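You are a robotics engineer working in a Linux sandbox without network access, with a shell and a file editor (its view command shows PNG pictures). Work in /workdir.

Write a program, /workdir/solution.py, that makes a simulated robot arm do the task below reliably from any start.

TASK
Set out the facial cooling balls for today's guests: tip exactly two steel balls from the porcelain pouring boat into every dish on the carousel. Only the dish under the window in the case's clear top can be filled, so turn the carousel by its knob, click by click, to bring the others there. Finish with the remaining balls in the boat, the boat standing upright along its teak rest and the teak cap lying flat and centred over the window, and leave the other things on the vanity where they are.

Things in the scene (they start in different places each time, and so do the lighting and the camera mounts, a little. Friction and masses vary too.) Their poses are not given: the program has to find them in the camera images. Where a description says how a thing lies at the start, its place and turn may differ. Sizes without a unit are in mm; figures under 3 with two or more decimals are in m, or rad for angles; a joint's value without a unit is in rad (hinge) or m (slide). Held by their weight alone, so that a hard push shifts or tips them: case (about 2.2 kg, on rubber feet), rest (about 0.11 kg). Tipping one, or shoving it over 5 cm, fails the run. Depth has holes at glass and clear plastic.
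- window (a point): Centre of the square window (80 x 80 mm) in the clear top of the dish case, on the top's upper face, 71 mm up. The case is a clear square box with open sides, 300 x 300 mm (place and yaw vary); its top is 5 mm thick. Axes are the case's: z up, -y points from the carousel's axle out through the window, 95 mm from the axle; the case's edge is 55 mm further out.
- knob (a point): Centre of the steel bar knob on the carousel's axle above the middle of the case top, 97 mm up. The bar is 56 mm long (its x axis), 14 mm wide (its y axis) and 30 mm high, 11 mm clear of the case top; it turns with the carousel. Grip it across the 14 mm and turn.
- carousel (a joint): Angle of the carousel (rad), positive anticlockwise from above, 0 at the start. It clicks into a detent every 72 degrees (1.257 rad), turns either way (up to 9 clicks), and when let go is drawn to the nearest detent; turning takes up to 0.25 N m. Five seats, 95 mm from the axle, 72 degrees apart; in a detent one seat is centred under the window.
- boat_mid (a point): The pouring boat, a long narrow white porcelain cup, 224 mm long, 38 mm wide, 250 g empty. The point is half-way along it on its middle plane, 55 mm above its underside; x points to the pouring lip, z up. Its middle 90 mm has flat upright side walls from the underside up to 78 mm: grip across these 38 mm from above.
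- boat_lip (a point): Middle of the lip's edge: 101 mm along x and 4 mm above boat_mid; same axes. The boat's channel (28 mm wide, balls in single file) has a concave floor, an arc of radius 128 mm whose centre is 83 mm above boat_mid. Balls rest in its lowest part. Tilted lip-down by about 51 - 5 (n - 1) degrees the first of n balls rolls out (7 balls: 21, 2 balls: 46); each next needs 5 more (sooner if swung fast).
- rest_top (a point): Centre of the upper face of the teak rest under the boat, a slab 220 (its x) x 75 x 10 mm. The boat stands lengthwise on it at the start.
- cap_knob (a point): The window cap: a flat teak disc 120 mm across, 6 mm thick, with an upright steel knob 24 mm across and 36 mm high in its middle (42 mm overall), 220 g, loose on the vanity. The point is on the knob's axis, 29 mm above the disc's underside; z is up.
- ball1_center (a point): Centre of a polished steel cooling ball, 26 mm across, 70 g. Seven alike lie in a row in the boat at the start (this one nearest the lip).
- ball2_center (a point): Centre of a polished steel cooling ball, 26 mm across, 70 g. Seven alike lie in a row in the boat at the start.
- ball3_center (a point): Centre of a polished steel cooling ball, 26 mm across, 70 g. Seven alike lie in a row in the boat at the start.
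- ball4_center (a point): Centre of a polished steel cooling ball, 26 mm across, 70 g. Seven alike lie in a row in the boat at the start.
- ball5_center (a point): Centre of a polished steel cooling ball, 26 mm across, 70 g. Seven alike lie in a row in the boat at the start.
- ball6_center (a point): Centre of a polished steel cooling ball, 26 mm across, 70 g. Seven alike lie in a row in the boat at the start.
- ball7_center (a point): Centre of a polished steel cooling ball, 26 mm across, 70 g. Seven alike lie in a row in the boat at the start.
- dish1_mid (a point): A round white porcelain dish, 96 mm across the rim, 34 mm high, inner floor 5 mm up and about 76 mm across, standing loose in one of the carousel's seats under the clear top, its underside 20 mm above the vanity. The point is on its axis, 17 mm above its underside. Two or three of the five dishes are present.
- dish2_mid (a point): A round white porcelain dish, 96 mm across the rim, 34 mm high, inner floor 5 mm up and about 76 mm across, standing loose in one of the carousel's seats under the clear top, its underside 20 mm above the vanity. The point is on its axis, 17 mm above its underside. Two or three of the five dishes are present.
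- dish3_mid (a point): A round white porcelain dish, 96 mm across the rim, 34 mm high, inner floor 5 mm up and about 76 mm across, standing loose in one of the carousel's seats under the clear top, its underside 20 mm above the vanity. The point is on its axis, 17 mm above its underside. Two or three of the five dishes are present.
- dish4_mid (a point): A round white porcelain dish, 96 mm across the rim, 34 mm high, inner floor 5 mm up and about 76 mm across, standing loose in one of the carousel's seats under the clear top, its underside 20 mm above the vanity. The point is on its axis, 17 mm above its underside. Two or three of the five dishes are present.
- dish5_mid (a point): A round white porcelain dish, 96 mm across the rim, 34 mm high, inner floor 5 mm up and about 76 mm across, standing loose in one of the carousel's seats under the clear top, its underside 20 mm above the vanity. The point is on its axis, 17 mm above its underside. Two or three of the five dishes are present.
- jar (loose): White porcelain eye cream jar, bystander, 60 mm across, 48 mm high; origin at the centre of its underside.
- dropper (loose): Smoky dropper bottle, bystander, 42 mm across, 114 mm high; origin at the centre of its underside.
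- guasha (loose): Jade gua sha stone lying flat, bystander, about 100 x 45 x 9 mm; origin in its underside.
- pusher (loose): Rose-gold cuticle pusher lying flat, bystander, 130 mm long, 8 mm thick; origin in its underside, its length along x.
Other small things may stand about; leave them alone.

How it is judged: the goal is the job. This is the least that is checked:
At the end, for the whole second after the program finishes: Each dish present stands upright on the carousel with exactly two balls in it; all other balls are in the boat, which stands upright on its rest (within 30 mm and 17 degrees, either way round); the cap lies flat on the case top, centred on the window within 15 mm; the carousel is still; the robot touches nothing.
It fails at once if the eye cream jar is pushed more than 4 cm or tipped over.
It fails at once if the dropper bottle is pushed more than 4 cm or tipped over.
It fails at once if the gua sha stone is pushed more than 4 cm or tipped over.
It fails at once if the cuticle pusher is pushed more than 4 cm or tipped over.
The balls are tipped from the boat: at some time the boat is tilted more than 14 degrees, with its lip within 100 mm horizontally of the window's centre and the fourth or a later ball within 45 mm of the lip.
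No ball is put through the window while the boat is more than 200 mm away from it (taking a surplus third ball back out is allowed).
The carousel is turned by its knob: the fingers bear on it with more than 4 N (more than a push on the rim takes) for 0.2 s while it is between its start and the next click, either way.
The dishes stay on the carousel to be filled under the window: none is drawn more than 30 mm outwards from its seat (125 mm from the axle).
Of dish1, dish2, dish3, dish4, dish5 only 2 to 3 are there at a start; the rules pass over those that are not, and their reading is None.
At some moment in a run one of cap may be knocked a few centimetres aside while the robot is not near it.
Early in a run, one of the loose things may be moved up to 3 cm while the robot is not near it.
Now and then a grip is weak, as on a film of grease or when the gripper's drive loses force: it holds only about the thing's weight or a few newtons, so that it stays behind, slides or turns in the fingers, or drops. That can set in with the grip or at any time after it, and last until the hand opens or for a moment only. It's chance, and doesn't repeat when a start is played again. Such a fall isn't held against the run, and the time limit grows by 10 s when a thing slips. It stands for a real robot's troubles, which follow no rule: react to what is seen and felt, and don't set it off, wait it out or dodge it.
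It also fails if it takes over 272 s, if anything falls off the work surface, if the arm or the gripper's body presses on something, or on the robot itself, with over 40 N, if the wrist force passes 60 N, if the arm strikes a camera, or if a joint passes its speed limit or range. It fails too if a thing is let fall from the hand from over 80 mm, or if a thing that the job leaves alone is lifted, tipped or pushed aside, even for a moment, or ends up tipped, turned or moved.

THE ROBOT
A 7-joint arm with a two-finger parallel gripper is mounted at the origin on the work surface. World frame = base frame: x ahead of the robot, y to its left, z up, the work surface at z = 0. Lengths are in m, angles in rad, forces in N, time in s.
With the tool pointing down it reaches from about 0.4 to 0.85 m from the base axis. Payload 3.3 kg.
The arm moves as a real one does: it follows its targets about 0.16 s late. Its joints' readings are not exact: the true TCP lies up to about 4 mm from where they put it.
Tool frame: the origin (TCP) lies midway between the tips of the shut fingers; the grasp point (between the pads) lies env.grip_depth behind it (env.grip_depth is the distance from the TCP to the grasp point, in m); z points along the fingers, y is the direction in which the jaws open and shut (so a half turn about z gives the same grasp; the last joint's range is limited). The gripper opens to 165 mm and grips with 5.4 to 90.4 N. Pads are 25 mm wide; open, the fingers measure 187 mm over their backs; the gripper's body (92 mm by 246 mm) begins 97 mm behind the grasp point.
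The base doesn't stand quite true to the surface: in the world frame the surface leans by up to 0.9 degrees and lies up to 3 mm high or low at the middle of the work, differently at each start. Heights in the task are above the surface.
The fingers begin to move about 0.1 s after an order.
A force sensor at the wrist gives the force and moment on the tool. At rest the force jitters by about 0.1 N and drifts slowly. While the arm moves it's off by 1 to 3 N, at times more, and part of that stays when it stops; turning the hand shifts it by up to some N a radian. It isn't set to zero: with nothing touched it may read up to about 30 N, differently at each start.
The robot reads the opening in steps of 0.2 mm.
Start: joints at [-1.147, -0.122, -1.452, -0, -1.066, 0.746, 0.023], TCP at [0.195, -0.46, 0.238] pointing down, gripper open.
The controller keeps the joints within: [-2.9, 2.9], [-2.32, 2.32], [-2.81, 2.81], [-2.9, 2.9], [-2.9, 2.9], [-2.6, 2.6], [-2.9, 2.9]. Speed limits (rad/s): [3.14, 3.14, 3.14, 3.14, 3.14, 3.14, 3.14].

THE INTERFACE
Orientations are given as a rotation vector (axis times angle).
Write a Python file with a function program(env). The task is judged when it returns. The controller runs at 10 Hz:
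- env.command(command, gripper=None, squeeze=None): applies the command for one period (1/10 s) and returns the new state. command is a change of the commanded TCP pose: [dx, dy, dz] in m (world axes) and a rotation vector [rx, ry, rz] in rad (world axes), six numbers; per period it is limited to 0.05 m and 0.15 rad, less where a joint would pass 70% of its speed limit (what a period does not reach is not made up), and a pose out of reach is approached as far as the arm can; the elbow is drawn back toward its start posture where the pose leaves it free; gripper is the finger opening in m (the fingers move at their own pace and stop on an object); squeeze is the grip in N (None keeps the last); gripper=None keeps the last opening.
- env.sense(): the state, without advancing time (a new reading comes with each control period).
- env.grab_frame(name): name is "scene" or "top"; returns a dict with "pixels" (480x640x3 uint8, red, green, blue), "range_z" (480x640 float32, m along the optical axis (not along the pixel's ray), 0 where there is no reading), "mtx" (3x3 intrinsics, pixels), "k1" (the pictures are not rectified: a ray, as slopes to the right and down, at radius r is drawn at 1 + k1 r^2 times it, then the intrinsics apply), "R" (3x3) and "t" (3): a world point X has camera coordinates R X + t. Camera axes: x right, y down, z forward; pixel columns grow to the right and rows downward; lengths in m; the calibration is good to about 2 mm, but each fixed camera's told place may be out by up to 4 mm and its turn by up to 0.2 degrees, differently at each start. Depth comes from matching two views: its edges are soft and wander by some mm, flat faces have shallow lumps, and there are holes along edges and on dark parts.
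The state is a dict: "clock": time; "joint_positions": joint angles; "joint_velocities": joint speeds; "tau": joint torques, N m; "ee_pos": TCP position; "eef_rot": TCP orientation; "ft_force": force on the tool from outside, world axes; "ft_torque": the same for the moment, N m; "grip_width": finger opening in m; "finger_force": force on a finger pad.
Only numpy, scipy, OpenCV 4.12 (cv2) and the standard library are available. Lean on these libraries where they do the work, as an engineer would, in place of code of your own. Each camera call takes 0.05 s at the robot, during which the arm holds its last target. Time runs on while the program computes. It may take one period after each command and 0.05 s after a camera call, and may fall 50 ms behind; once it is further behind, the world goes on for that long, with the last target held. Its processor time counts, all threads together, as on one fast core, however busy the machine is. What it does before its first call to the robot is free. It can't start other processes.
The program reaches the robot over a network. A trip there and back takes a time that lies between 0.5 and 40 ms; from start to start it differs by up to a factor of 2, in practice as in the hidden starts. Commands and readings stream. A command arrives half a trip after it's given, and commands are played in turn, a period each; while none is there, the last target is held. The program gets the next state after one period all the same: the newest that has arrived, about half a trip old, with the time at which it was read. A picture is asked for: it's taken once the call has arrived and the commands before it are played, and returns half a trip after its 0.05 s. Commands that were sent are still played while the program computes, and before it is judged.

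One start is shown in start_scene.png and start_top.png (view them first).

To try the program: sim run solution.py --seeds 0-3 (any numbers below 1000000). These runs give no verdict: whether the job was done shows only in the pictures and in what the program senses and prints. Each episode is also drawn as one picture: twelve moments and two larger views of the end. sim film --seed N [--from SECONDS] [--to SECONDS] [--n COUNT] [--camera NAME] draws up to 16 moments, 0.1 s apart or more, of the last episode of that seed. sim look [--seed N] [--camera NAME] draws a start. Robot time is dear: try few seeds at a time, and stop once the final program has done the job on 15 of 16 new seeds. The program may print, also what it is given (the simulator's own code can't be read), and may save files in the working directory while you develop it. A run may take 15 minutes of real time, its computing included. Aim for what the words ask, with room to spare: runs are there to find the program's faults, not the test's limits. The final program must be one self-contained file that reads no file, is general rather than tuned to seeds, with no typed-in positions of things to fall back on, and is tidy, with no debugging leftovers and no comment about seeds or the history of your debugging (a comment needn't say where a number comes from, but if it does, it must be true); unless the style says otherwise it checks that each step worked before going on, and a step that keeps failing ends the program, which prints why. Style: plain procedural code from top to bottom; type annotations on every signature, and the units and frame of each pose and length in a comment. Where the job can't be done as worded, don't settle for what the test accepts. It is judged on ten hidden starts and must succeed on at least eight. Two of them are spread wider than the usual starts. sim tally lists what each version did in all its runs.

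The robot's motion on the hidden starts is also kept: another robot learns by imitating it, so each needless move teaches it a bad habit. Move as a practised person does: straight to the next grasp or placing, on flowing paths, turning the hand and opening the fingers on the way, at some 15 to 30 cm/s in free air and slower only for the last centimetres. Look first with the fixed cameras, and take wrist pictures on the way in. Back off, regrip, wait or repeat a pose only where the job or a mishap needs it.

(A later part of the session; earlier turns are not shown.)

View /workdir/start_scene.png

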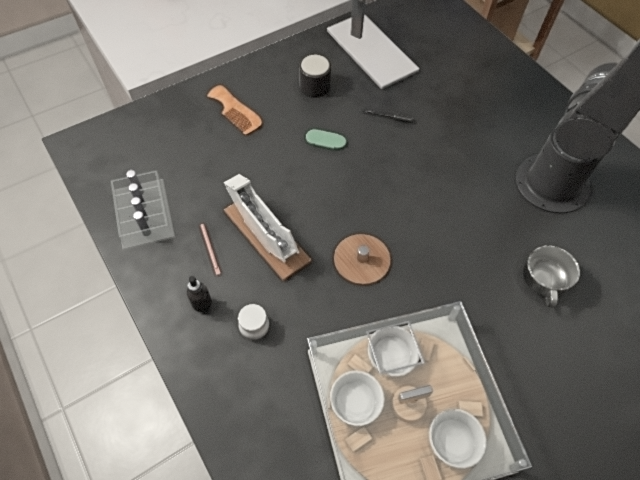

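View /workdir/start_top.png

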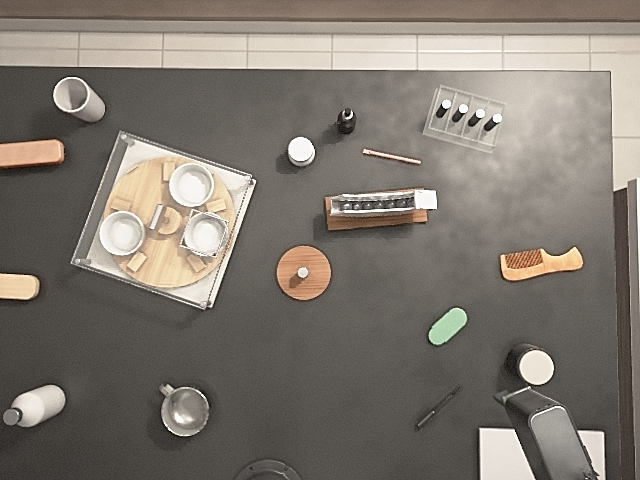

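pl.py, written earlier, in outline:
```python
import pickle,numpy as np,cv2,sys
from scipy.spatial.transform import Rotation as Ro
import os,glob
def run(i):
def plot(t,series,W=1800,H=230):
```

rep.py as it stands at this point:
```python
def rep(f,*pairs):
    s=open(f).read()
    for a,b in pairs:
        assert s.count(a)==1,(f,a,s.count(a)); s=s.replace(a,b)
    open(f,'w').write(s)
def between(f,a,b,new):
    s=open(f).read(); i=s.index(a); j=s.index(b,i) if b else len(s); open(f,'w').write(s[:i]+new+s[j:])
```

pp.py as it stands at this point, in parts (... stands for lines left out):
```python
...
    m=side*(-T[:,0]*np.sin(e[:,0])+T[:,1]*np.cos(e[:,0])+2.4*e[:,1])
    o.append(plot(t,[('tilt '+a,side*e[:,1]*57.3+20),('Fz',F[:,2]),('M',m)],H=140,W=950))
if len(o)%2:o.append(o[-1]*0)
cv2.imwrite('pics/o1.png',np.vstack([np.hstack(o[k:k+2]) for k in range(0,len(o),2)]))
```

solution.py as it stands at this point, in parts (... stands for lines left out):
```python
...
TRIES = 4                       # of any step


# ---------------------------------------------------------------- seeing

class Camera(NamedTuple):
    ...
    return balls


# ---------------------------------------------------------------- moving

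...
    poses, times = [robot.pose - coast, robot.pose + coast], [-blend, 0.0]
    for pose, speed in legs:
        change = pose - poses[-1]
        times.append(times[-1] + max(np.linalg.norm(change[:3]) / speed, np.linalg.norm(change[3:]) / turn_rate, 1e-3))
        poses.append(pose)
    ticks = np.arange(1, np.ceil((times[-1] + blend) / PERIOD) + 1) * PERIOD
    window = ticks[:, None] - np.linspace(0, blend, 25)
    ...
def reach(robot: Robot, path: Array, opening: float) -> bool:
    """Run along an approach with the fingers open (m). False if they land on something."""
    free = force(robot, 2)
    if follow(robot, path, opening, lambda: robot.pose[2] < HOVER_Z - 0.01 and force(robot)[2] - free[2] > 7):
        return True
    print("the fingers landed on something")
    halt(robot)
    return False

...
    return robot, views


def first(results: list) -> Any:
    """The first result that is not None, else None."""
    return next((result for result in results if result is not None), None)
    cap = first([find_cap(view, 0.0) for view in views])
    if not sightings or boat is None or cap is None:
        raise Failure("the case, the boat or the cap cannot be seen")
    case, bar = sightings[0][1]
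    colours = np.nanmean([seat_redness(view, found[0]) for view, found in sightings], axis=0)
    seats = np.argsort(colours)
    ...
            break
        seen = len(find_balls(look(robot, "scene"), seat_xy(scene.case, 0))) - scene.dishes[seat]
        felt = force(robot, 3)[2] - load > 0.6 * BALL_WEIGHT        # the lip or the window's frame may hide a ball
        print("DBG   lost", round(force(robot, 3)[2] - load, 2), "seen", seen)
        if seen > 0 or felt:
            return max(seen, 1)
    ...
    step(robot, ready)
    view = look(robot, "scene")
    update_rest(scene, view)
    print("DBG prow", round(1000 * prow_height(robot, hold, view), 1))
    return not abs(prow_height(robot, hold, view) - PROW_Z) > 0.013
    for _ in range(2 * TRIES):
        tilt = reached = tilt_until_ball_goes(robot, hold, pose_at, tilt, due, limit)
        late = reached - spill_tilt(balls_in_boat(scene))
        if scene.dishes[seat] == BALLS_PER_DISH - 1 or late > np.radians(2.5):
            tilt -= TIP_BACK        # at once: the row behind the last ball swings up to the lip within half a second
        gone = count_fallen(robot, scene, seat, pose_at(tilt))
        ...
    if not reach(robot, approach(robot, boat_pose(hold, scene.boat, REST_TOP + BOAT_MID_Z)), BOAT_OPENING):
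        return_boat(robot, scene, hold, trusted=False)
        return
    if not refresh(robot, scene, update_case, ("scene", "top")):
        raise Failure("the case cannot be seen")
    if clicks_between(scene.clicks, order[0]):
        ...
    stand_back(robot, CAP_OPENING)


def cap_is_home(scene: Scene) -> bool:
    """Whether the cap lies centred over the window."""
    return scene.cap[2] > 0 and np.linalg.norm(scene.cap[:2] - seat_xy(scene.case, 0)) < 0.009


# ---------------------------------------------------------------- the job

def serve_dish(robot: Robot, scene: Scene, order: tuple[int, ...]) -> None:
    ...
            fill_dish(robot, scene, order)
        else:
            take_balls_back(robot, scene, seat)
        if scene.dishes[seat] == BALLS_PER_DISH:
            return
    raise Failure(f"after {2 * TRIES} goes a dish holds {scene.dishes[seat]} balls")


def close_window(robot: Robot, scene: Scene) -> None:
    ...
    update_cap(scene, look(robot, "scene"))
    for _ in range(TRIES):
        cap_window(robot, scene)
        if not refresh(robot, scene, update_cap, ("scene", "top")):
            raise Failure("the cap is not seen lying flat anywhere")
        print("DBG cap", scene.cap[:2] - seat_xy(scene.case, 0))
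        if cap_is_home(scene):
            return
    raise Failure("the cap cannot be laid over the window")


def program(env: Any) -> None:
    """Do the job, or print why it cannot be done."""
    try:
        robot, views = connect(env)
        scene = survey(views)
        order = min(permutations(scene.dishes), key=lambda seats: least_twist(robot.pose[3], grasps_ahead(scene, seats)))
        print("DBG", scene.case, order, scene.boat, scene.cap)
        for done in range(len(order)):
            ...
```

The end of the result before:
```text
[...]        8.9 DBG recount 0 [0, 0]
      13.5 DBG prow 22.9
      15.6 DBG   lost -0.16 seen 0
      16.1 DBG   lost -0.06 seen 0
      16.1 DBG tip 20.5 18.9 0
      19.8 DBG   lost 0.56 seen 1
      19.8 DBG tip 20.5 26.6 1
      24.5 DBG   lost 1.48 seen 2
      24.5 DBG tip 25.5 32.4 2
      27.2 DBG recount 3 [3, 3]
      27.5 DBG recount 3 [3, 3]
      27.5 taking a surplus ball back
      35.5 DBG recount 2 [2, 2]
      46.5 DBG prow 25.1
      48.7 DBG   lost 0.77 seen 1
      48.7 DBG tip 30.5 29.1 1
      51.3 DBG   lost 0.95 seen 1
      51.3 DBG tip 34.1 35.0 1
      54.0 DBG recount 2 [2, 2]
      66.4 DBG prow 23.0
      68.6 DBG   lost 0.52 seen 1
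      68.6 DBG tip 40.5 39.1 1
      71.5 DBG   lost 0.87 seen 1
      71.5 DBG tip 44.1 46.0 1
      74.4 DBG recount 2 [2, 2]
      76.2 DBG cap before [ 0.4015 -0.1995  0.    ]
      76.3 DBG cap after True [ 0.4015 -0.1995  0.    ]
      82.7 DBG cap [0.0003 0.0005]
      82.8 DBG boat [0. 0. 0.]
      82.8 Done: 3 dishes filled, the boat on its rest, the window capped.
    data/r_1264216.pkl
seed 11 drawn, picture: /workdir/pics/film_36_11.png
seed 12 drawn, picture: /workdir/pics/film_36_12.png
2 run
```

```bash
cd /workdir; sed -i 's/for i,ts in .*/for i,ts in ((11,(21.0,28.4,35.4,41.9,48.6)),):/; s/t0+1.5<l/t0+2.5<l/' t7.py; python3 t7.py | awk 'NR%2'; cp pics/o.png pics/o2.png; python3 pl.py 12 2.5 25; python3 - <<'E'
from pl import *
log,fr=run(12); ims=[]
for t,n,f in fr:
    if n=='scene' and (13<t<25):
        im=cv2.resize(f['pixels'][240:410,300:440,::-1],None,fx=2.6,fy=2.6,interpolation=cv2.INTER_CUBIC); cv2.putText(im,'%.1f'%t,(0,20),0,.7,(0,0,255)); ims.append(im)
cv2.imwrite('pics/o1.png',np.hstack(ims))
E
```

View /workdir/pics/o2.png

View /workdir/pics/o.png

View /workdir/pics/o1.png

```text
11 24.8 [10.6 11.2] 60 [-0.1 -0.1  4.4] 38
11 25.0 [14.4 12.2] 59 [-0.6  0.1 20.9] 38
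11 25.2 [14.6 12.1] 60 [ 0.  -0.3  9. ] 38
11 32.1 [-20.1   4. ] 63 [-1.5 -1.4 13.5] 38
11 32.3 [-18.3   2.8] 64 [-0.8 -2.3  5.9] 38
11 38.3 [-1.9 13.4] 73 [ 2.9 -1.4  3.4] 38
11 38.5 [-1.7 15.1] 71 [ 5.5 -8.8  7. ] 38
11 38.7 [-0.9 16.3] 70 [ 3.9 -3.2  4.8] 38
11 38.9 [-0.9 16. ] 70 [ 4.5 -1.4 -2.6] 38
11 39.1 [-1.5 14.7] 75 [ 4.9 -0.8 -4. ] 38
11 45.2 [-9.1  3.3] 70 [ 3.5 -1.6  4.2] 38
11 45.4 [-9.3  3.6] 69 [ 6.3 -3.6  7.6] 38
11 45.6 [-9.1  3.4] 68 [ 3.6 -1.9  3.9] 38
11 45.8 [-9.2  3.3] 70 [ 4.3 -1.5 -5.3] 38
11 46.0 [-9.9  2.1] 79 [ 3.2 -1.6 -3.9] 38
11 52.1 [15.9  6.9] 60 [-5.4 -0.9 13.7] 38
11 52.3 [16.   7.1] 59 [-5.9 -0.8 12.4] 38
11 52.5 [16.   7.4] 60 [-2.7 -0.4  3.6] 38
```

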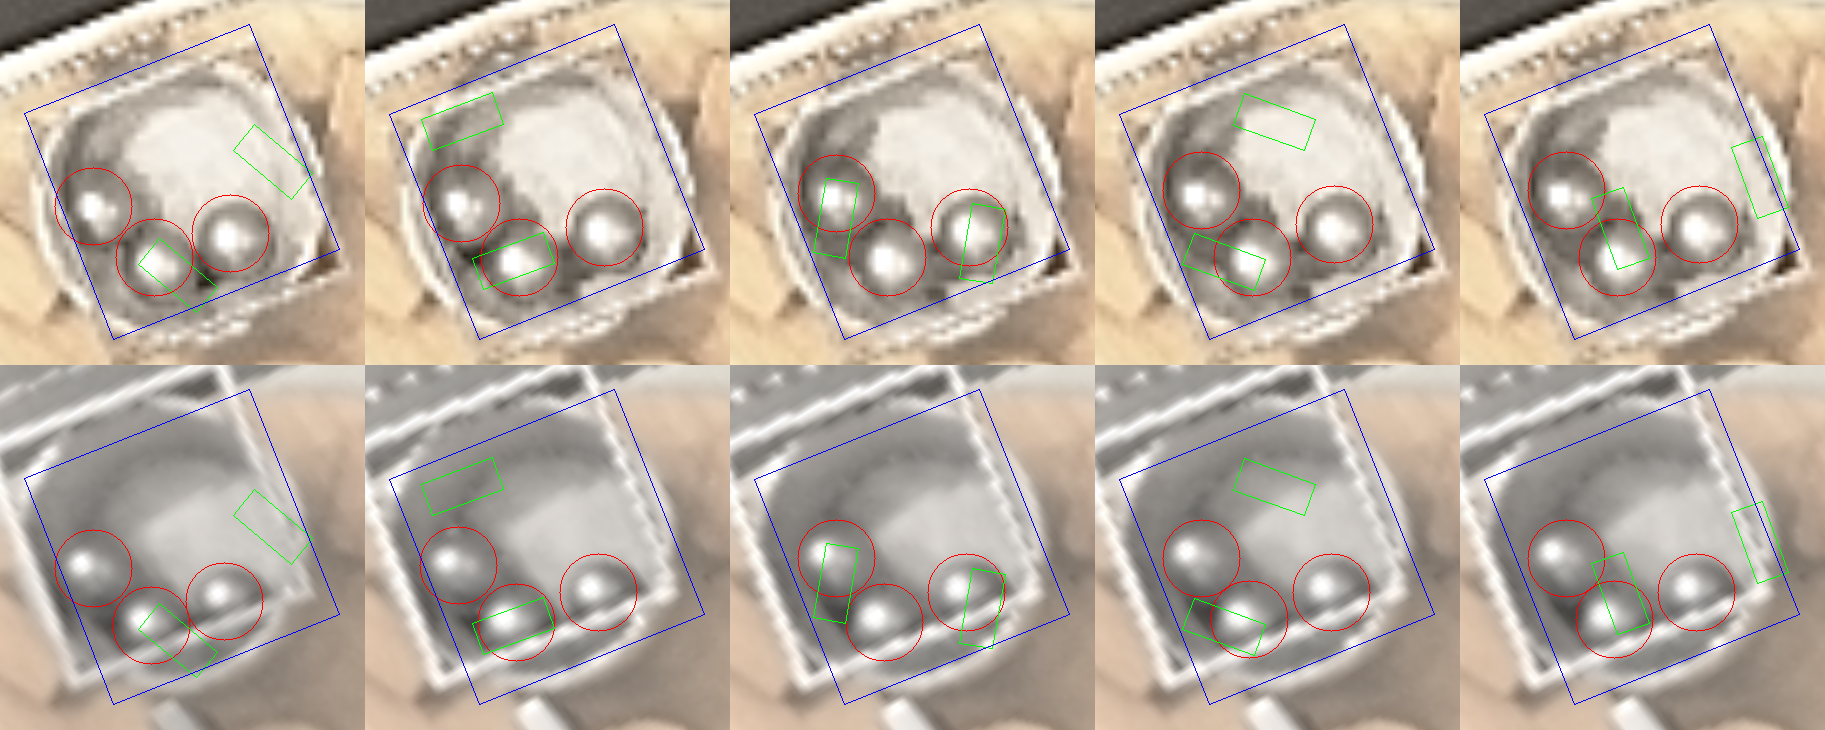

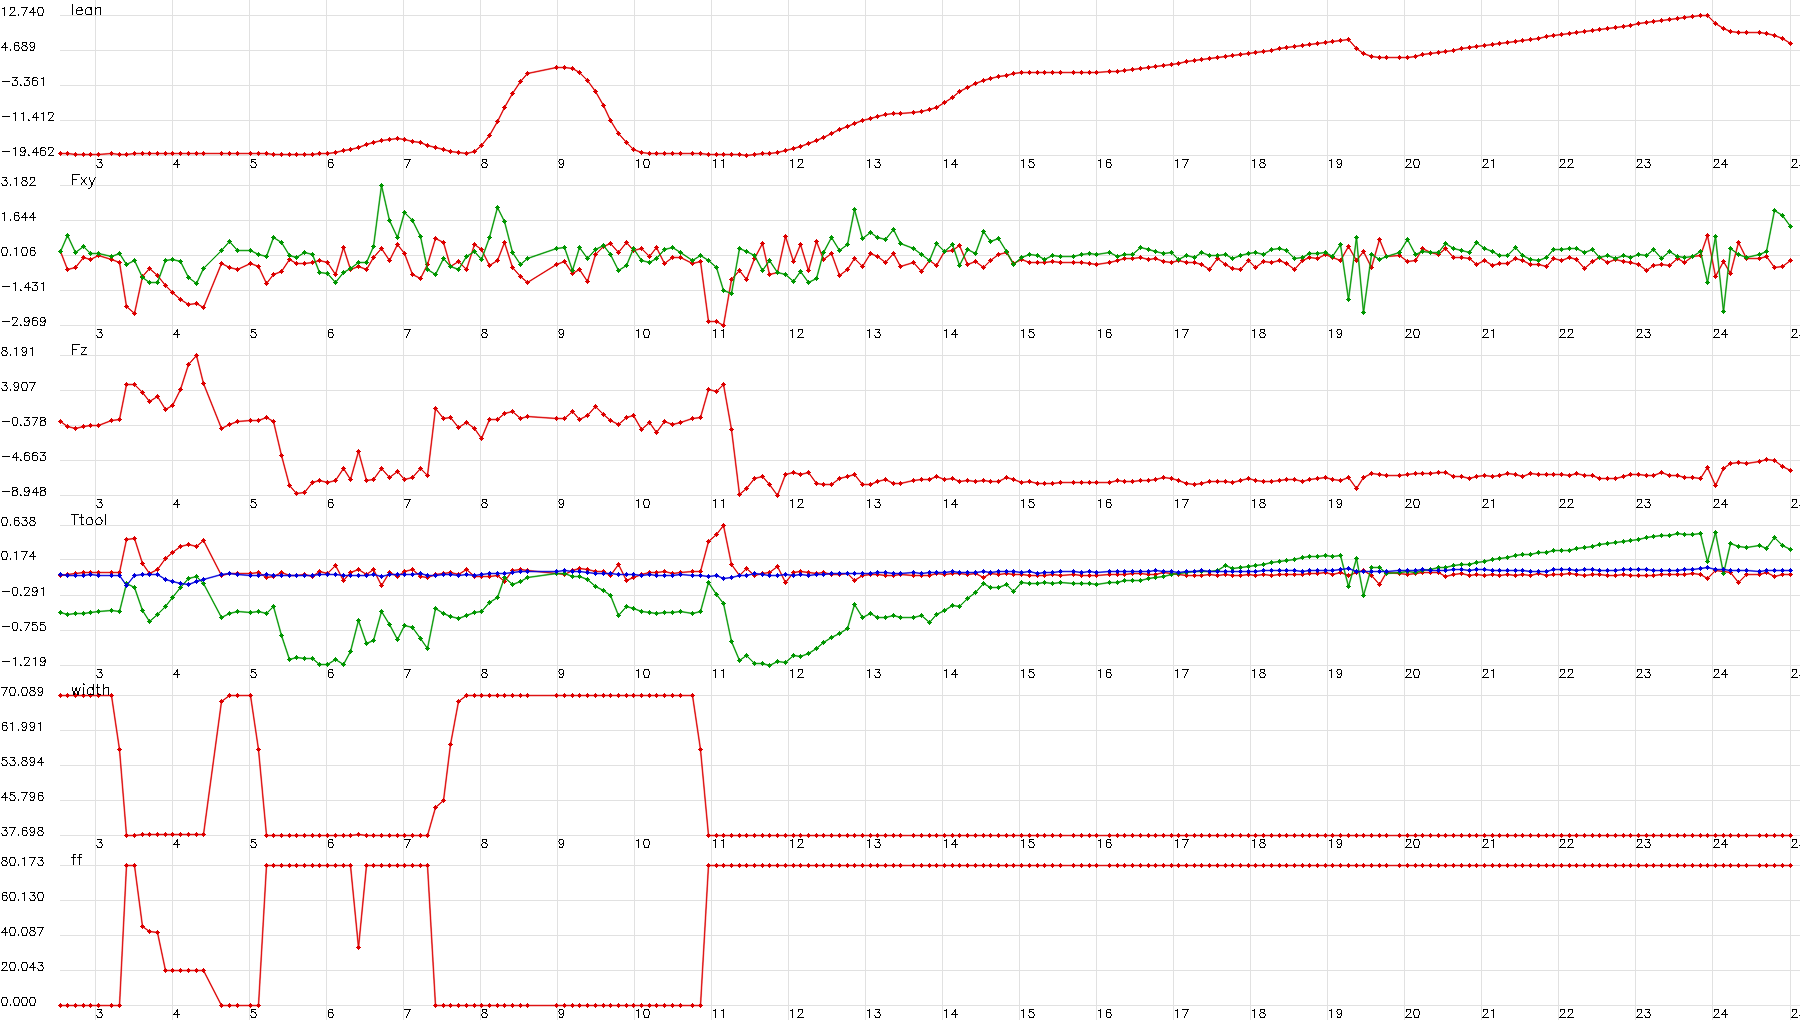

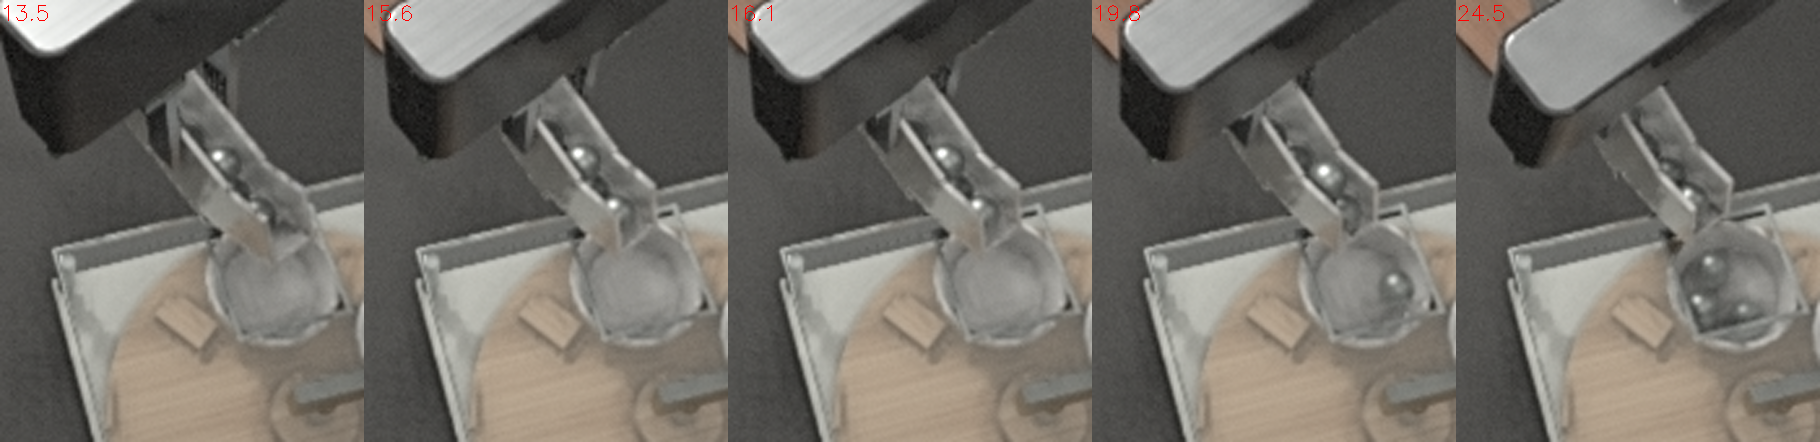

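```bash
cd /workdir; python3 - <<'E'
from rep import *
rep('c_move.py',('''        times.append(times[-1] + max(np.linalg.norm(change[:3]) / speed, np.linalg.norm(change[3:]) / turn_rate, 1e-3))
''','''        wrist = change[3] - np.arctan2(pose[1], pose[0]) + np.arctan2(poses[-1][1], poses[-1][0])
        times.append(times[-1] + max(np.linalg.norm(change[:3]) / speed, np.linalg.norm(change[3:]) / turn_rate,
                                     abs(wrist) / WRIST_RATE, 1e-3))
'''),
('''    if follow(robot, path, opening, lambda: robot.pose[2] < HOVER_Z - 0.01 and force(robot)[2] - free[2] > 7):
        return True
    print("the fingers landed on something")
''','''    if not follow(robot, path, opening, lambda: robot.pose[2] < HOVER_Z - 0.01 and force(robot)[2] - free[2] > 7):
        print("the fingers landed on something")
    elif np.linalg.norm((measured_pose(robot) - robot.pose)[:3]) > 0.02:
        raise Failure("the arm cannot reach a grasp")
    else:
        return True
'''))
rep('a_head.py',("UP = np","WRIST_RATE = 1.6                # rad/s asked of the last joint at most\nUP = np"))
rep('d_task.py',("late > np.radians(2.5)","late > np.radians(2)"),
('refresh(robot, scene, update_case, ("scene", "top"))','refresh(robot, scene, update_case, ("scene", "top") * 2)'),
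('refresh(robot, scene, update_cap, ("scene", "top"))','refresh(robot, scene, update_cap, ("scene", "top") * 2)'),
('''        if scene.dishes[seat] == BALLS_PER_DISH:
            return
''','''        if scene.dishes[seat] == BALLS_PER_DISH:
            print(f"the dish in seat {seat} has its {BALLS_PER_DISH} balls")
            return
'''),
('''        if cap_is_home(scene):
            return
''','''        offset = np.linalg.norm(scene.cap[:2] - seat_xy(scene.case, 0))
        if scene.cap[2] > 0 and offset < 0.009:
            print(f"the cap lies over the window, {1000 * offset:.0f} mm off its centre")
            return
'''),
('''        robot, views = connect(env)
        scene = survey(views)
''','''        robot, views = connect(env)
        scene = survey(robot, views)
'''))
between('d_task.py','def cap_is_home','# ------------------------------------------------------------'+'---- the job','')
between('d_task.py','def first(','    case, bar = sightings','''def survey(robot: Robot, views: list[View]) -> Scene:
    """Find everything, in the first pictures or else in fresh ones."""
    for _ in range(TRIES):
        sightings = [(view, found) for view in views if (found := find_case(view)) is not None]
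        boat = next((found for view in views if (found := find_boat(view)) is not None), None)
        cap = next((found for view in views if (found := find_cap(view, 0.0)) is not None), None)
        if sightings and boat is not None and cap is not None:
            break
        views = [look(robot, name) for name in CAMERAS]
    else:
        raise Failure("the case, the boat or the cap cannot be seen")
''')
E
cat > build.sh <<'E'
cat a_head.py b_see.py c_move.py d_task.py > dbg.py; grep -v 'print("DBG' dbg.py > solution.py
E
sh build.sh; awk 'length>120{print FILENAME": "FNR}' solution.py; sed -n '/^# -* the scene/,$p' solution.py; wc -l solution.py
```

```text
solution.py: 606
solution.py: 948
solution.py: 1054
# ---------------------------------------------------------------- the scene

@dataclass
class Scene:
    """What is known of the things on the vanity."""
    case: Array         # spot: axle; heading from the window to the axle
    bar: float          # rad, heading of the knob's bar at the start, relative to the case's
    clicks: int         # the carousel's turn since the start, modulo SEATS
    dishes: dict[int, int]      # balls in each dish, by its seat at the start
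    boat: Array         # spot of boat_mid
    rest: Array         # spot
    cap: Array          # m, the cap's centre [x, y] and the level it lies on
    tall: Array         # m, points [x, y] of other things that a carried boat could hit


def connect(env: Any) -> tuple[Robot, list[View]]:
    """Set up the table frame and both cameras from the first pictures, which are also returned."""
    frames = {name: env.grab_frame(name) for name in CAMERAS}
    cameras, planes = zip(*(level_camera(name, frames[name]) for name in CAMERAS))
    plane = np.mean(planes, axis=0)
    views = [make_view(camera, frames[camera.name]) for camera in cameras]
    cases = [find_case(view) for view in views]
    if all(case is not None for case in cases):         # each camera is off by some mm: they meet half-way
        axle = np.mean([case[0][:2] for case in cases], axis=0)
        for camera, case in zip(cameras, cases):
            camera.eye[:2] += axle - case[0][:2]
    robot = Robot(env, dict(zip(CAMERAS, cameras)), table_tilt(plane), np.array([0, 0, plane[2]]),
                  [env.sense()], np.array([0, 0, 0, np.pi, 0]), np.zeros(5))
    robot.pose = measured_pose(robot)
    sag = START_TCP - robot.states[-1]["ee_pos"]
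    if np.linalg.norm(sag) < 0.008:
        robot.pose[:3] += sag
    return robot, views


def survey(robot: Robot, views: list[View]) -> Scene:
    """Find everything, in the first pictures or else in fresh ones."""
    for _ in range(TRIES):
        sightings = [(view, found) for view in views if (found := find_case(view)) is not None]
        boat = next((found for view in views if (found := find_boat(view)) is not None), None)
        cap = next((found for view in views if (found := find_cap(view, 0.0)) is not None), None)
        if sightings and boat is not None and cap is not None:
            break
        views = [look(robot, name) for name in CAMERAS]
    else:
        raise Failure("the case, the boat or the cap cannot be seen")
    case, bar = sightings[0][1]
    colours = np.nanmean([seat_redness(view, found[0]) for view, found in sightings], axis=0)
    seats = np.argsort(colours)
    count = 3 if colours[seats[2]] < (colours[seats[1]] + colours[seats[3]]) / 2 else 2
    tall = points_of(views[0], (views[0].height > 0.065) & (views[0].height < 0.2))[::4, :2]
    tall = tall[(np.linalg.norm(tall - case[:2], axis=1) > 0.22) & (distance_to_boat(tall, boat) > 0.035)]
    return Scene(case, bar - case[2], 0, {int(seat): 0 for seat in seats[:count]}, boat, boat, np.r_[cap, 0], tall)


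def distance_to_boat(points: Array, spot: Array) -> Array:
    """Distances (m) of points [x, y] from the middle line of a boat at a spot."""
    offsets = points - spot[:2]
    along = np.clip(offsets @ unit(spot[2]), -0.12, 0.105)
    return np.linalg.norm(offsets - along[:, None] * unit(spot[2]), axis=1)


def spots_differ(one: Array, other: Array, distance: float, angle: float) -> bool:
    """Whether two spots are more than a distance (m) or an angle (rad, either way round) apart."""
    return np.linalg.norm(one[:2] - other[:2]) > distance or abs(wrap(one[2] - other[2], np.pi)) > angle


def boat_is_home(scene: Scene) -> bool:
    """Whether the boat stands well on its rest."""
    return not spots_differ(scene.boat, scene.rest, 0.018, np.radians(8))


def update_case(scene: Scene, view: View) -> bool:
    """Read the case's place and the carousel's turn from a picture. False if they are hidden."""
    found = find_case(view)
    if found is None:
        return False
    scene.case, bar = found
    errors = [abs(wrap(bar - scene.case[2] - scene.bar - clicks * CLICK, np.pi)) for clicks in range(SEATS)]
    scene.clicks = int(np.argmin(errors))
    return True


def update_boat(scene: Scene, view: View) -> bool:
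    """Correct the boat's spot if a picture shows it elsewhere. False if it is not seen standing."""
    boat = find_boat(view)
    if boat is not None and spots_differ(boat, scene.boat, 0.009, np.radians(5)):
        scene.boat = boat
    return boat is not None


def update_rest(scene: Scene, view: View) -> None:
    """Correct the rest's spot if a picture shows it elsewhere."""
    rest = find_rest(view)
    if rest is not None and spots_differ(rest, scene.rest, 0.008, np.radians(4)):
        scene.rest = rest


def update_cap(scene: Scene, view: View) -> bool:
    """Find the cap in a picture, on the vanity or on the case. False if it is not seen."""
    for level in (0.0, CASE_TOP):
        centre = find_cap(view, level)
        if centre is not None:
            scene.cap = np.r_[centre, level]
            return True
    return False


def refresh(robot: Robot, scene: Scene, update: Callable[[Scene, View], bool], names: tuple[str, ...] = CAMERAS) -> bool:
    """Try an update with one camera after another until it works."""
    return any(update(scene, look(robot, name)) for name in names)


def balls_in_boat(scene: Scene) -> int:
    """The balls not yet in a dish."""
    return BALLS - sum(scene.dishes.values())


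# ---------------------------------------------------------------- the order of work

def clicks_between(turned: int, seat: int) -> int:
    """The shortest signed turn (clicks) that brings a dish's seat to the window, from so many clicks turned."""
    return (-seat - turned + 2) % SEATS - 2


def knob_grasp(scene: Scene, turned: int, clicks: int) -> tuple[list[float], int]:
    """The hand's headings (rad) for a turn by so many clicks, and the clicks that the wrist has room for."""
    axle, bar = scene.case[:2], scene.case[2] + scene.bar + turned * CLICK
    if not grasp_headings(axle, bar, axle, clicks * CLICK):
        clicks = int(np.sign(clicks))
    return grasp_headings(axle, bar, axle, clicks * CLICK), clicks


def grasps_ahead(scene: Scene, order: tuple[int, ...]) -> list[tuple[list[float], float]]:
    """The grasps of knob and boat for filling dishes in an order: possible headings and the turn made (rad)."""
    grasps, turned = [], scene.clicks
    for seat in order:
        while clicks_between(turned, seat):
            headings, clicks = knob_grasp(scene, turned, clicks_between(turned, seat))
            grasps.append((headings, clicks * CLICK))
            turned += clicks
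        grasps.append((grasp_headings(scene.boat[:2], scene.boat[2], seat_xy(scene.case, 0),
                                      wrap(scene.case[2] - scene.boat[2])), 0.0))
    return grasps


def least_twist(heading: float, grasps: list[tuple[list[float], float]]) -> tuple[float, float]:
    """The least effort (rad of turning) for a row of grasps from a heading, and the first one's heading for it."""
    if not grasps:
        return 0.0, heading
    (options, turn), *later = grasps
    if not options:
        raise Failure("the wrist cannot turn far enough for a grasp")
    return min((np.pi + abs(option - heading) + 2 * abs(turn) + least_twist(option + turn, later)[0], option)
               for option in options)


# ---------------------------------------------------------------- the carousel

def turn_knob(robot: Robot, scene: Scene, order: tuple[int, ...]) -> None:
    """One go at turning the first dish of an order to the window."""
    _, clicks = knob_grasp(scene, scene.clicks, clicks_between(scene.clicks, order[0]))
    _, heading = least_twist(robot.pose[3], grasps_ahead(scene, order))
    turned = reach(robot, approach(robot, np.r_[scene.case[:2], KNOB_Z + 0.002, heading, 0]), KNOB_OPENING)
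    free = force(robot, 2)
    turned = turned and grip(robot, KNOB_SIZE[1], KNOB_GRIP, KNOB_OPENING)
    if turned:
        path = plan(robot, [(robot.pose + [0, 0, 0, clicks * CLICK, 0], SLOW)], 0.4, 1.1)
        give = np.zeros(5)          # m: the hand yields to the axle instead of dragging the case
        for pose in np.vstack([path, path[-1]]):
            push = force(robot) - free
            give[:3] += 6e-5 * (push - np.clip(push, -2, 2))
            step(robot, pose + give)
            turned = holding(robot, KNOB_SIZE[1])
            if not turned:
                print("the knob slipped in the fingers")
                break
        step(robot, robot.pose, KNOB_OPENING)
        update_boat(scene, look(robot, "top"))
        release(robot, KNOB_OPENING)
    if turned:
        scene.clicks = (scene.clicks + clicks) % SEATS
        return
    stand_back(robot, KNOB_OPENING)
    if not refresh(robot, scene, update_case):
        raise Failure("the knob cannot be seen")


# ---------------------------------------------------------------- the boat

class Hold(NamedTuple):
    """How the hand has the boat, and how it is to carry it."""
    turn: float         # rad, the hand's heading less the boat's: a multiple of pi
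    side: int           # 1 if the tool's x axis points to the lip, -1 if to the tail
    heading: float      # rad, of the boat when pouring
    carry_z: float      # m, of boat_mid on the way


def tilted(point: Array, tilt: float) -> Array:
    """Points [x, z] of the boat frame as [ahead, up] (m) from boat_mid, the boat tilted lip-down (rad)."""
    return point @ np.array([[np.cos(tilt), -np.sin(tilt)], [np.sin(tilt), np.cos(tilt)]])


def spill_tilt(balls: int) -> float:
    """The tilt (rad) at which the first of so many balls rolls out."""
    return np.radians(50.5 - 5 * (balls - 1))


def boat_pose(hold: Hold, spot: Array, z: float, tilt: float = 0.0) -> Array:
    """The hand's pose for boat_mid at a spot and a height (m), the boat tilted lip-down (rad)."""
    return np.r_[spot[:2], z, spot[2] + hold.turn, hold.side * (tilt - BACK_LEAN)]


def pouring_pose(scene: Scene, hold: Hold, aim: float, tilt: float) -> Array:
    """The hand's pose for a tilt (rad) at the window, with the hull just clear of the case.

    The boat turns about the centre of its channel's arc, which does not swing the balls. That centre is
    placed so that a ball leaving at the tilt aim (rad) falls through the middle of the window.
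    """
    behind = BALL_THROW + tilted(LIP - ARC_CENTRE, aim)[0] + tilted(ARC_CENTRE, tilt)[0]
    spot = np.r_[seat_xy(scene.case, 0) - behind * unit(hold.heading), hold.heading]
    return boat_pose(hold, spot, CASE_TOP + HULL_GAP - tilted(HULL, tilt)[:, 1].min(), tilt)


def plan_hold(scene: Scene, hand_heading: float) -> Hold:
    """For a grasp with the hand at a heading (rad): a way to the window that is clear of tall things."""
    def clearance(heading: float) -> float:
        end = np.r_[seat_xy(scene.case, 0) - (BALL_THROW + LIP[0]) * unit(heading), heading]
        return min(distance_to_boat(scene.tall, spot).min(initial=0.08) for spot in np.linspace(scene.boat, end, 8))
    square = scene.boat[2] + wrap(scene.case[2] - scene.boat[2])
    heading = min(square + np.radians(np.arange(-24, 25, 4)),
                  key=lambda option: abs(option - scene.boat[2]) - 30 * clearance(option))
    underside = CASE_TOP + HULL_GAP if clearance(heading) > 0.055 else 0.13
    turn = hand_heading - scene.boat[2]
    return Hold(turn, round(np.cos(turn)), heading, underside + BOAT_MID_Z)


def prow_height(robot: Robot, hold: Hold, view: View) -> float:
    """How high (m) the walls beside the lip are in the boat frame, were the boat held as planned; NaN if unseen."""
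    pose = measured_pose(robot)
    ahead = unit(pose[3] - hold.turn)
    points = points_of(view, np.abs(view.height - pose[2]) < 0.09) - pose[:3]
    points = points[np.abs(points[:, :2] @ [-ahead[1], ahead[0]]) < 0.028]
    profile = tilted(np.c_[points[:, :2] @ ahead, points[:, 2]], -(hold.side * pose[4] + BACK_LEAN))
    heights = profile[(np.abs(profile[:, 0] - 0.075) < 0.035) & (np.abs(profile[:, 1]) < 0.06), 1]
    return np.percentile(heights, 95) if len(heights) > 50 else np.nan


def pitch_moment(robot: Robot, hold: Hold) -> float:
    """The moment (N m) about the jaw axis, lip-down positive, less its steady change with the hand's lean."""
    pose = measured_pose(robot)
    return hold.side * (robot.states[-1]["ft_torque"][:2] @ unit(pose[3] + np.pi / 2) + LEAN_MOMENT * pose[4])


def tilt_until_ball_goes(robot: Robot, hold: Hold, pose_at: Callable[[float], Array],
                         tilt: float, due: float, limit: float) -> float:
    """Tilt on from tilt, creeping from just short of the tilt due up to a limit (rad), until a ball is felt to go.

    A ball rolling over the lip's edge tugs the lip down a moment before its weight is gone. Returns the tilt reached.
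    """
    rates, moments, loads = [0.0], [], []
    while tilt < limit and holding(robot, BOAT_WIDTH, BOAT_GRIP):
        short = max(due - np.radians(2.5) - tilt, 0)
        rates.append(min(rates[-1] + np.radians(3), CREEP + 2.5 * short, np.radians(15)))
        tilt += rates[-1] * PERIOD
        step(robot, pose_at(tilt))
        moments.append(pitch_moment(robot, hold))
        loads.append(force(robot)[2])
        if len(moments) > 5 and rates[-1] < 1.5 * CREEP:
            unrest = np.sqrt(max(rates[-5] / CREEP, 1))
            tugged = moments[-1] - np.median(moments[-5:-1]) > 0.028 * unrest
            lighter = loads[-1] - np.median(loads[-7:-1]) > 0.8 * BALL_WEIGHT * unrest
            if tugged or lighter:
                break
    return tilt


def count_fallen(robot: Robot, scene: Scene, seat: int, pause: Array) -> int:
    """Go to a pose while a ball falls, and count how many more the dish of a seat has, by sight and by weight."""
    load = np.median([state["ft_force"][2] for state in robot.states[-8:-1]])
    for periods in (6, 4):          # a ball may linger on the edge
        if not follow(robot, np.array([pause] * periods), stop=lambda: not holding(robot, BOAT_WIDTH, BOAT_GRIP)):
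            break
        seen = len(find_balls(look(robot, "scene"), seat_xy(scene.case, 0))) - scene.dishes[seat]
        felt = force(robot, 3)[2] - load > 0.6 * BALL_WEIGHT        # the lip or the window's frame may hide a ball
        if seen > 0 or felt:
            return max(seen, 1)
    return 0


def carry_to_window(robot: Robot, scene: Scene, hold: Hold, ready: Array) -> bool:
    """Lift the boat and carry it to the pose ready for pouring. False if the grip failed or the boat shifted in it."""
    free = force(robot, 2)
    for pose in plan(robot, [(boat_pose(hold, scene.boat, hold.carry_z), MEDIUM), (ready, 0.22)], 0.8, 0.5):
        step(robot, pose)
        if not holding(robot, BOAT_WIDTH, BOAT_GRIP):
            print("the grip on the boat gave way")
            if pose[2] < REST_TOP + BOAT_MID_Z + 0.02:
                halt(robot)
            return False
        if pose[2] > hold.carry_z - 0.03 and np.linalg.norm((force(robot) - free)[:2]) > 10:
            halt(robot)
            return False
    step(robot, ready)
    view = look(robot, "scene")
    update_rest(scene, view)
    return not abs(prow_height(robot, hold, view) - PROW_Z) > 0.013


def pour(robot: Robot, scene: Scene, hold: Hold, seat: int) -> bool:
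    """Take the boat to the window and tip balls out until the dish of a seat has its share. False if the grip failed.

    The last ball is not waited for up to a tilt at which one more could come.
    """
    due = spill_tilt(balls_in_boat(scene))
    empty = scene.dishes[seat] == 0
    pose_at = partial(pouring_pose, scene, hold, due + np.radians(2 if empty else 0))
    tilt, limit = due - np.radians(11), due + np.radians(6 if empty else 3.5)
    if not carry_to_window(robot, scene, hold, pose_at(tilt)):
        return False
    for _ in range(2 * TRIES):
        tilt = reached = tilt_until_ball_goes(robot, hold, pose_at, tilt, due, limit)
        late = reached - spill_tilt(balls_in_boat(scene))
        if scene.dishes[seat] == BALLS_PER_DISH - 1 or late > np.radians(2):
            tilt -= TIP_BACK        # at once: the row behind the last ball swings up to the lip within half a second
        gone = count_fallen(robot, scene, seat, pose_at(tilt))
        scene.dishes[seat] += gone
        if not holding(robot, BOAT_WIDTH, BOAT_GRIP):
            print("the grip on the boat gave way")
            return False
        if scene.dishes[seat] >= BALLS_PER_DISH or (reached >= limit and not gone):
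            break
        if gone:
            due = spill_tilt(balls_in_boat(scene)) + min(late, 0)
            limit = spill_tilt(balls_in_boat(scene)) + max(late + np.radians(0.7), np.radians(2.2))
    return True


def return_boat(robot: Robot, scene: Scene, hold: Hold, trusted: bool) -> None:
    """Stand the boat on its rest and let go; after a mishap feel the way down, and look where it stands."""
    home = np.r_[scene.rest[:2], scene.boat[2] + wrap(scene.rest[2] - scene.boat[2], np.pi)]
    landed = boat_pose(hold, home, REST_TOP + BOAT_MID_Z)
    legs = [(landed + (0.009 if trusted else 0.04) * UP, MEDIUM), (landed - 0.008 * UP, SLOW)]
    if np.linalg.norm(robot.pose[:2] - home[:2]) > 0.015:
        legs.insert(0, (at_height(landed, hold.carry_z), 0.22))
    elif robot.pose[2] < legs[0][0][2]:
        legs.pop(0)
    trusted = trusted or robot.pose[2] < landed[2] + 0.012      # it has hardly left the rest
    placed = holding(robot, BOAT_WIDTH) and set_down(robot, plan(robot, legs, 0.7, 0.8), BOAT_WIDTH)
    scene.boat = home
    if placed and trusted:
        step(robot, robot.pose, BOAT_OPENING)
        return
    print("the boat shifted in the hand" if placed else "the boat left the hand")
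    if placed:
        release(robot, BOAT_OPENING)
    stand_back(robot, BOAT_OPENING)
    if not refresh(robot, scene, update_boat):
        follow(robot, plan(robot, [(np.r_[scene.case[:2], robot.pose[2:]], FAST)], 0.5))
        if not refresh(robot, scene, update_boat):
            raise Failure("the boat has fallen over")


def rehome_boat(robot: Robot, scene: Scene) -> None:
    """Bring a boat that stands off its rest back onto it."""
    for _ in range(TRIES):
        if boat_is_home(scene):
            return
        update_rest(scene, look(robot, "scene"))
        turn = wrap(scene.rest[2] - scene.boat[2], np.pi)
        hold = plan_hold(scene, nearest_heading(robot, scene.boat[:2], scene.boat[2], scene.rest[:2], turn))
        level = REST_TOP if distance_to_boat(scene.boat[None, :2], scene.rest)[0] < 0.04 else 0.0
        grasp = boat_pose(hold, scene.boat, level + BOAT_MID_Z)
        held = reach(robot, approach(robot, grasp), BOAT_OPENING) and grip(robot, BOAT_WIDTH, BOAT_GRIP, BOAT_OPENING)
        if held:
            follow(robot, plan(robot, [(at_height(grasp, hold.carry_z), MEDIUM)], 0.5))
        return_boat(robot, scene, hold, trusted=False)
    if not boat_is_home(scene):
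        raise Failure("the boat cannot be stood on its rest")


def recount(robot: Robot, scene: Scene, seat: int) -> list[Array]:
    """Settle the count in the dish at the window by both cameras and the count so far. Returns the balls seen.

    The window's frame can hide a ball from one camera, so one sighting is enough to make up the share.
    """
    dish, views = seat_xy(scene.case, 0), [look(robot, name) for name in CAMERAS]
    sightings = [find_balls(view, dish) for view in views if dish_in_sight(view, dish)]
    counts = [len(balls) for balls in sightings]
    vote = int(np.ceil(np.median([scene.dishes[seat], *counts])))
    vote = max(vote, min(max(counts, default=0), BALLS_PER_DISH))
    if vote != scene.dishes[seat]:
        print(f"the dish is seen to hold {vote} balls, not {scene.dishes[seat]}")
    scene.dishes[seat] = vote
    return max(sightings, key=len, default=[])


def fill_dish(robot: Robot, scene: Scene, order: tuple[int, ...]) -> None:
    """One go at the first dish of an order: take the boat, pour, and stand the boat on its rest again."""
    hold = plan_hold(scene, least_twist(robot.pose[3], grasps_ahead(scene, order))[1])
    if not reach(robot, approach(robot, boat_pose(hold, scene.boat, REST_TOP + BOAT_MID_Z)), BOAT_OPENING):
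        return_boat(robot, scene, hold, trusted=False)
        return
    if not refresh(robot, scene, update_case, ("scene", "top") * 2):
        raise Failure("the case cannot be seen")
    if clicks_between(scene.clicks, order[0]):
        print("the carousel is not at the right click")
        return
    gripped = grip(robot, BOAT_WIDTH, BOAT_GRIP, BOAT_OPENING)
    trusted = gripped and pour(robot, scene, hold, order[0])
    return_boat(robot, scene, hold, trusted)
    recount(robot, scene, order[0])
    release(robot, BOAT_OPENING)
    rehome_boat(robot, scene)


# ---------------------------------------------------------------- a surplus ball

def ball_grasp(scene: Scene, balls: list[Array], tried: list[Array]) -> Array:
    """The untried pose on one of the balls (m) with most room for the fingers among dish, window and other balls."""
    dish = seat_xy(scene.case, 0)
    case_axes = np.array([unit(scene.case[2]), unit(scene.case[2] + np.pi / 2)])
    outline = np.array([[x, side * (BALL_OPENING / 2 + y)]      # m, tool frame: the fingers' tips
                        for x in (-0.0125, 0, 0.0125) for y in (0, 0.011) for side in (-1, 1)])
    candidates = []
    for index, heading, shift in product(range(len(balls)), np.radians(np.arange(90, 270, 10)), (-0.008, 0, 0.008)):
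        others = np.reshape(balls[:index] + balls[index + 1:], (-1, 1, 2))
        centre = balls[index] + shift * unit(heading)
        fingers = centre + outline @ np.array([unit(heading), unit(heading + np.pi / 2)])
        room = min(0.043 - np.linalg.norm(fingers - dish, axis=1).max(),
                   0.04 - np.abs((fingers - dish) @ case_axes.T).max(),
                   np.linalg.norm(fingers - others, axis=2).min(initial=1) - 0.01)
        if all(spots_differ(np.r_[centre, heading], pose[[0, 1, 3]], 0.01, np.radians(25)) for pose in tried):
            candidates.append((room - 0.2 * abs(shift), *centre, heading))
    _, x, y, heading = max(candidates)
    return np.array([x, y, BALL_Z + 0.005, heading, 0])


def pick_ball(robot: Robot, scene: Scene, grasp: Array) -> bool:
    """Reach in through the middle of the window to a grasp pose and grip the ball there."""
    entry = np.r_[(grasp[:2] + seat_xy(scene.case, 0)) / 2, grasp[2:]]
    legs = [(at_height(robot.pose, HOVER_Z), FAST), (at_height(entry, HOVER_Z), FAST),
            (at_height(entry, CASE_TOP + 0.022), MEDIUM), (at_height(entry, CASE_TOP), SLOW),
            (at_height(grasp, CASE_TOP - 0.004), SLOW), (grasp, SLOW)]
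    reach(robot, plan(robot, legs, 0.4), BALL_OPENING)
    return robot.pose[2] < BALL_Z + 0.018 and grip(robot, BALL_SIZE, BALL_GRIP, BALL_OPENING)


def drop_in_boat(robot: Robot, scene: Scene, held: bool) -> bool:
    """Go from the dish to the boat and let go at the end of its row of balls. True if a ball was held all the way."""
    row_end = balls_in_boat(scene) * BALL_SIZE / 2 + 0.01       # m along the boat; further in it would lie on the others
    rim = REST_TOP + BOAT_MID_Z + np.interp(row_end + 0.0125, *RIM.T)
    heading = nearest_heading(robot, scene.boat[:2], scene.boat[2], scene.boat[:2], 0.0)
    drop = np.r_[scene.boat[:2] + row_end * unit(scene.boat[2]), rim + 0.018, heading, 0]
    window = seat_xy(scene.case, 0)
    legs = [(np.r_[(robot.pose[:2] + window) / 2, CASE_TOP + 0.03, robot.pose[3:]], 0.1),
            (np.r_[window, HOVER_Z, robot.pose[3:]], MEDIUM), (at_height(drop, HOVER_Z), FAST), (drop, 0.1)]
    for pose in np.vstack([plan(robot, legs, 0.5), drop]):
        step(robot, pose)
        if held and not holding(robot, BALL_SIZE):
            held = False
            if np.linalg.norm(measured_pose(robot)[:2] - window) > 0.04:
                raise Failure("a ball was dropped outside the boat and the dishes")
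    release(robot, BALL_SIZE + 0.025)
    return held


def take_balls_back(robot: Robot, scene: Scene, seat: int) -> None:
    """Move surplus balls from the dish at the window back into the boat."""
    tried: list[Array] = []
    while True:
        balls = recount(robot, scene, seat)
        if scene.dishes[seat] <= BALLS_PER_DISH:
            return
        if not balls or len(tried) == 2 * TRIES:
            raise Failure("a surplus ball cannot be taken out of its dish")
        print("taking a surplus ball back")
        tried.append(ball_grasp(scene, balls, tried))
        scene.dishes[seat] -= drop_in_boat(robot, scene, pick_ball(robot, scene, tried[-1]))


# ---------------------------------------------------------------- the cap

def cap_grasp(robot: Robot, scene: Scene) -> Array:
    """The pose on the cap's knob, the hand's long body lying alongside the boat."""
    heading = nearest_heading(robot, scene.cap[:2], scene.boat[2] + np.pi / 2, seat_xy(scene.case, 0), 0.0)
    return np.r_[scene.cap[:2], scene.cap[2] + CAP_GRIP_Z, heading, 0]


def cap_window(robot: Robot, scene: Scene) -> None:
    """One go at laying the cap over the window."""
    grasp = cap_grasp(robot, scene)
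    nearly_over = lambda: robot.pose[2] > HOVER_Z - 0.02 and np.linalg.norm(robot.pose[:2] - grasp[:2]) < 0.02
    follow(robot, approach(robot, grasp), CAP_OPENING, nearly_over)
    seen = update_cap(scene, look(robot, "scene"))      # it may have been knocked aside since the last look
    grasp = cap_grasp(robot, scene)
    legs = [(at_height(grasp, max(grasp[2] + 0.05, HOVER_Z - 0.05)), 0.22)]
    legs += [(grasp + 0.015 * UP, 0.2), (grasp, 0.08)] if seen else [(grasp + 0.036 * UP, MEDIUM), (grasp, SLOW)]
    if reach(robot, plan(robot, legs, 0.5), CAP_OPENING) and grip(robot, CAP_KNOB_WIDTH, CAP_GRIP, CAP_OPENING):
        landed = np.r_[seat_xy(scene.case, 0), CASE_TOP + CAP_GRIP_Z, grasp[3:]]
        if scene.cap[2] > 0:        # on the case it may lie partly under the bar, so it is moved just off the top
            legs = [(grasp + 0.003 * UP, SLOW), (landed + 0.003 * UP, 0.08)]
        else:
            over = landed + 0.04 * UP
            legs = [(at_height(grasp, over[2]), 0.22), (over, 0.25), (landed + 0.011 * UP, 0.1)]
        path = plan(robot, legs + [(landed - 0.008 * UP, SLOW)], 0.5)
        if follow(robot, path[:4], stop=lambda: not holding(robot, CAP_KNOB_WIDTH, CAP_GRIP)):
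            path = path[4:]
        else:
            print("the grip on the cap gave way")
            halt(robot)
            path = plan(robot, [(grasp, 0.06)], 0.2)
        if set_down(robot, path, CAP_KNOB_WIDTH):
            release(robot, CAP_OPENING)
        else:
            print("the cap left the hand")
    stand_back(robot, CAP_OPENING)


# ---------------------------------------------------------------- the job

def serve_dish(robot: Robot, scene: Scene, order: tuple[int, ...]) -> None:
    """Bring the first dish of an order to the window and leave exactly its share of balls in it."""
    seat = order[0]
    for _ in range(2 * TRIES):
        if clicks_between(scene.clicks, seat):
            turn_knob(robot, scene, order)
        elif scene.dishes[seat] < BALLS_PER_DISH:
            fill_dish(robot, scene, order)
        else:
            take_balls_back(robot, scene, seat)
        if scene.dishes[seat] == BALLS_PER_DISH:
            print(f"the dish in seat {seat} has its {BALLS_PER_DISH} balls")
            return
    raise Failure(f"after {2 * TRIES} goes a dish holds {scene.dishes[seat]} balls")


def close_window(robot: Robot, scene: Scene) -> None:
    """Lay the cap over the window, and see that it lies there."""
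    update_cap(scene, look(robot, "scene"))
    for _ in range(TRIES):
        cap_window(robot, scene)
        if not refresh(robot, scene, update_cap, ("scene", "top") * 2):
            raise Failure("the cap is not seen lying flat anywhere")
        offset = np.linalg.norm(scene.cap[:2] - seat_xy(scene.case, 0))
        if scene.cap[2] > 0 and offset < 0.009:
            print(f"the cap lies over the window, {1000 * offset:.0f} mm off its centre")
            return
    raise Failure("the cap cannot be laid over the window")


def program(env: Any) -> None:
    """Do the job, or print why it cannot be done."""
    try:
        robot, views = connect(env)
        scene = survey(robot, views)
        order = min(permutations(scene.dishes), key=lambda seats: least_twist(robot.pose[3], grasps_ahead(scene, seats)))
        for done in range(len(order)):
            serve_dish(robot, scene, order[done:])
        close_window(robot, scene)
        if not refresh(robot, scene, update_boat):
            print("the boat is hidden from both cameras; it was last felt to land on its rest")
        rehome_boat(robot, scene)
        print(f"Done: {len(order)} dishes filled, the boat on its rest, the window capped.")
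    except Failure as failure:
        print(f"Stopped: {failure}.")
1063 solution.py
```

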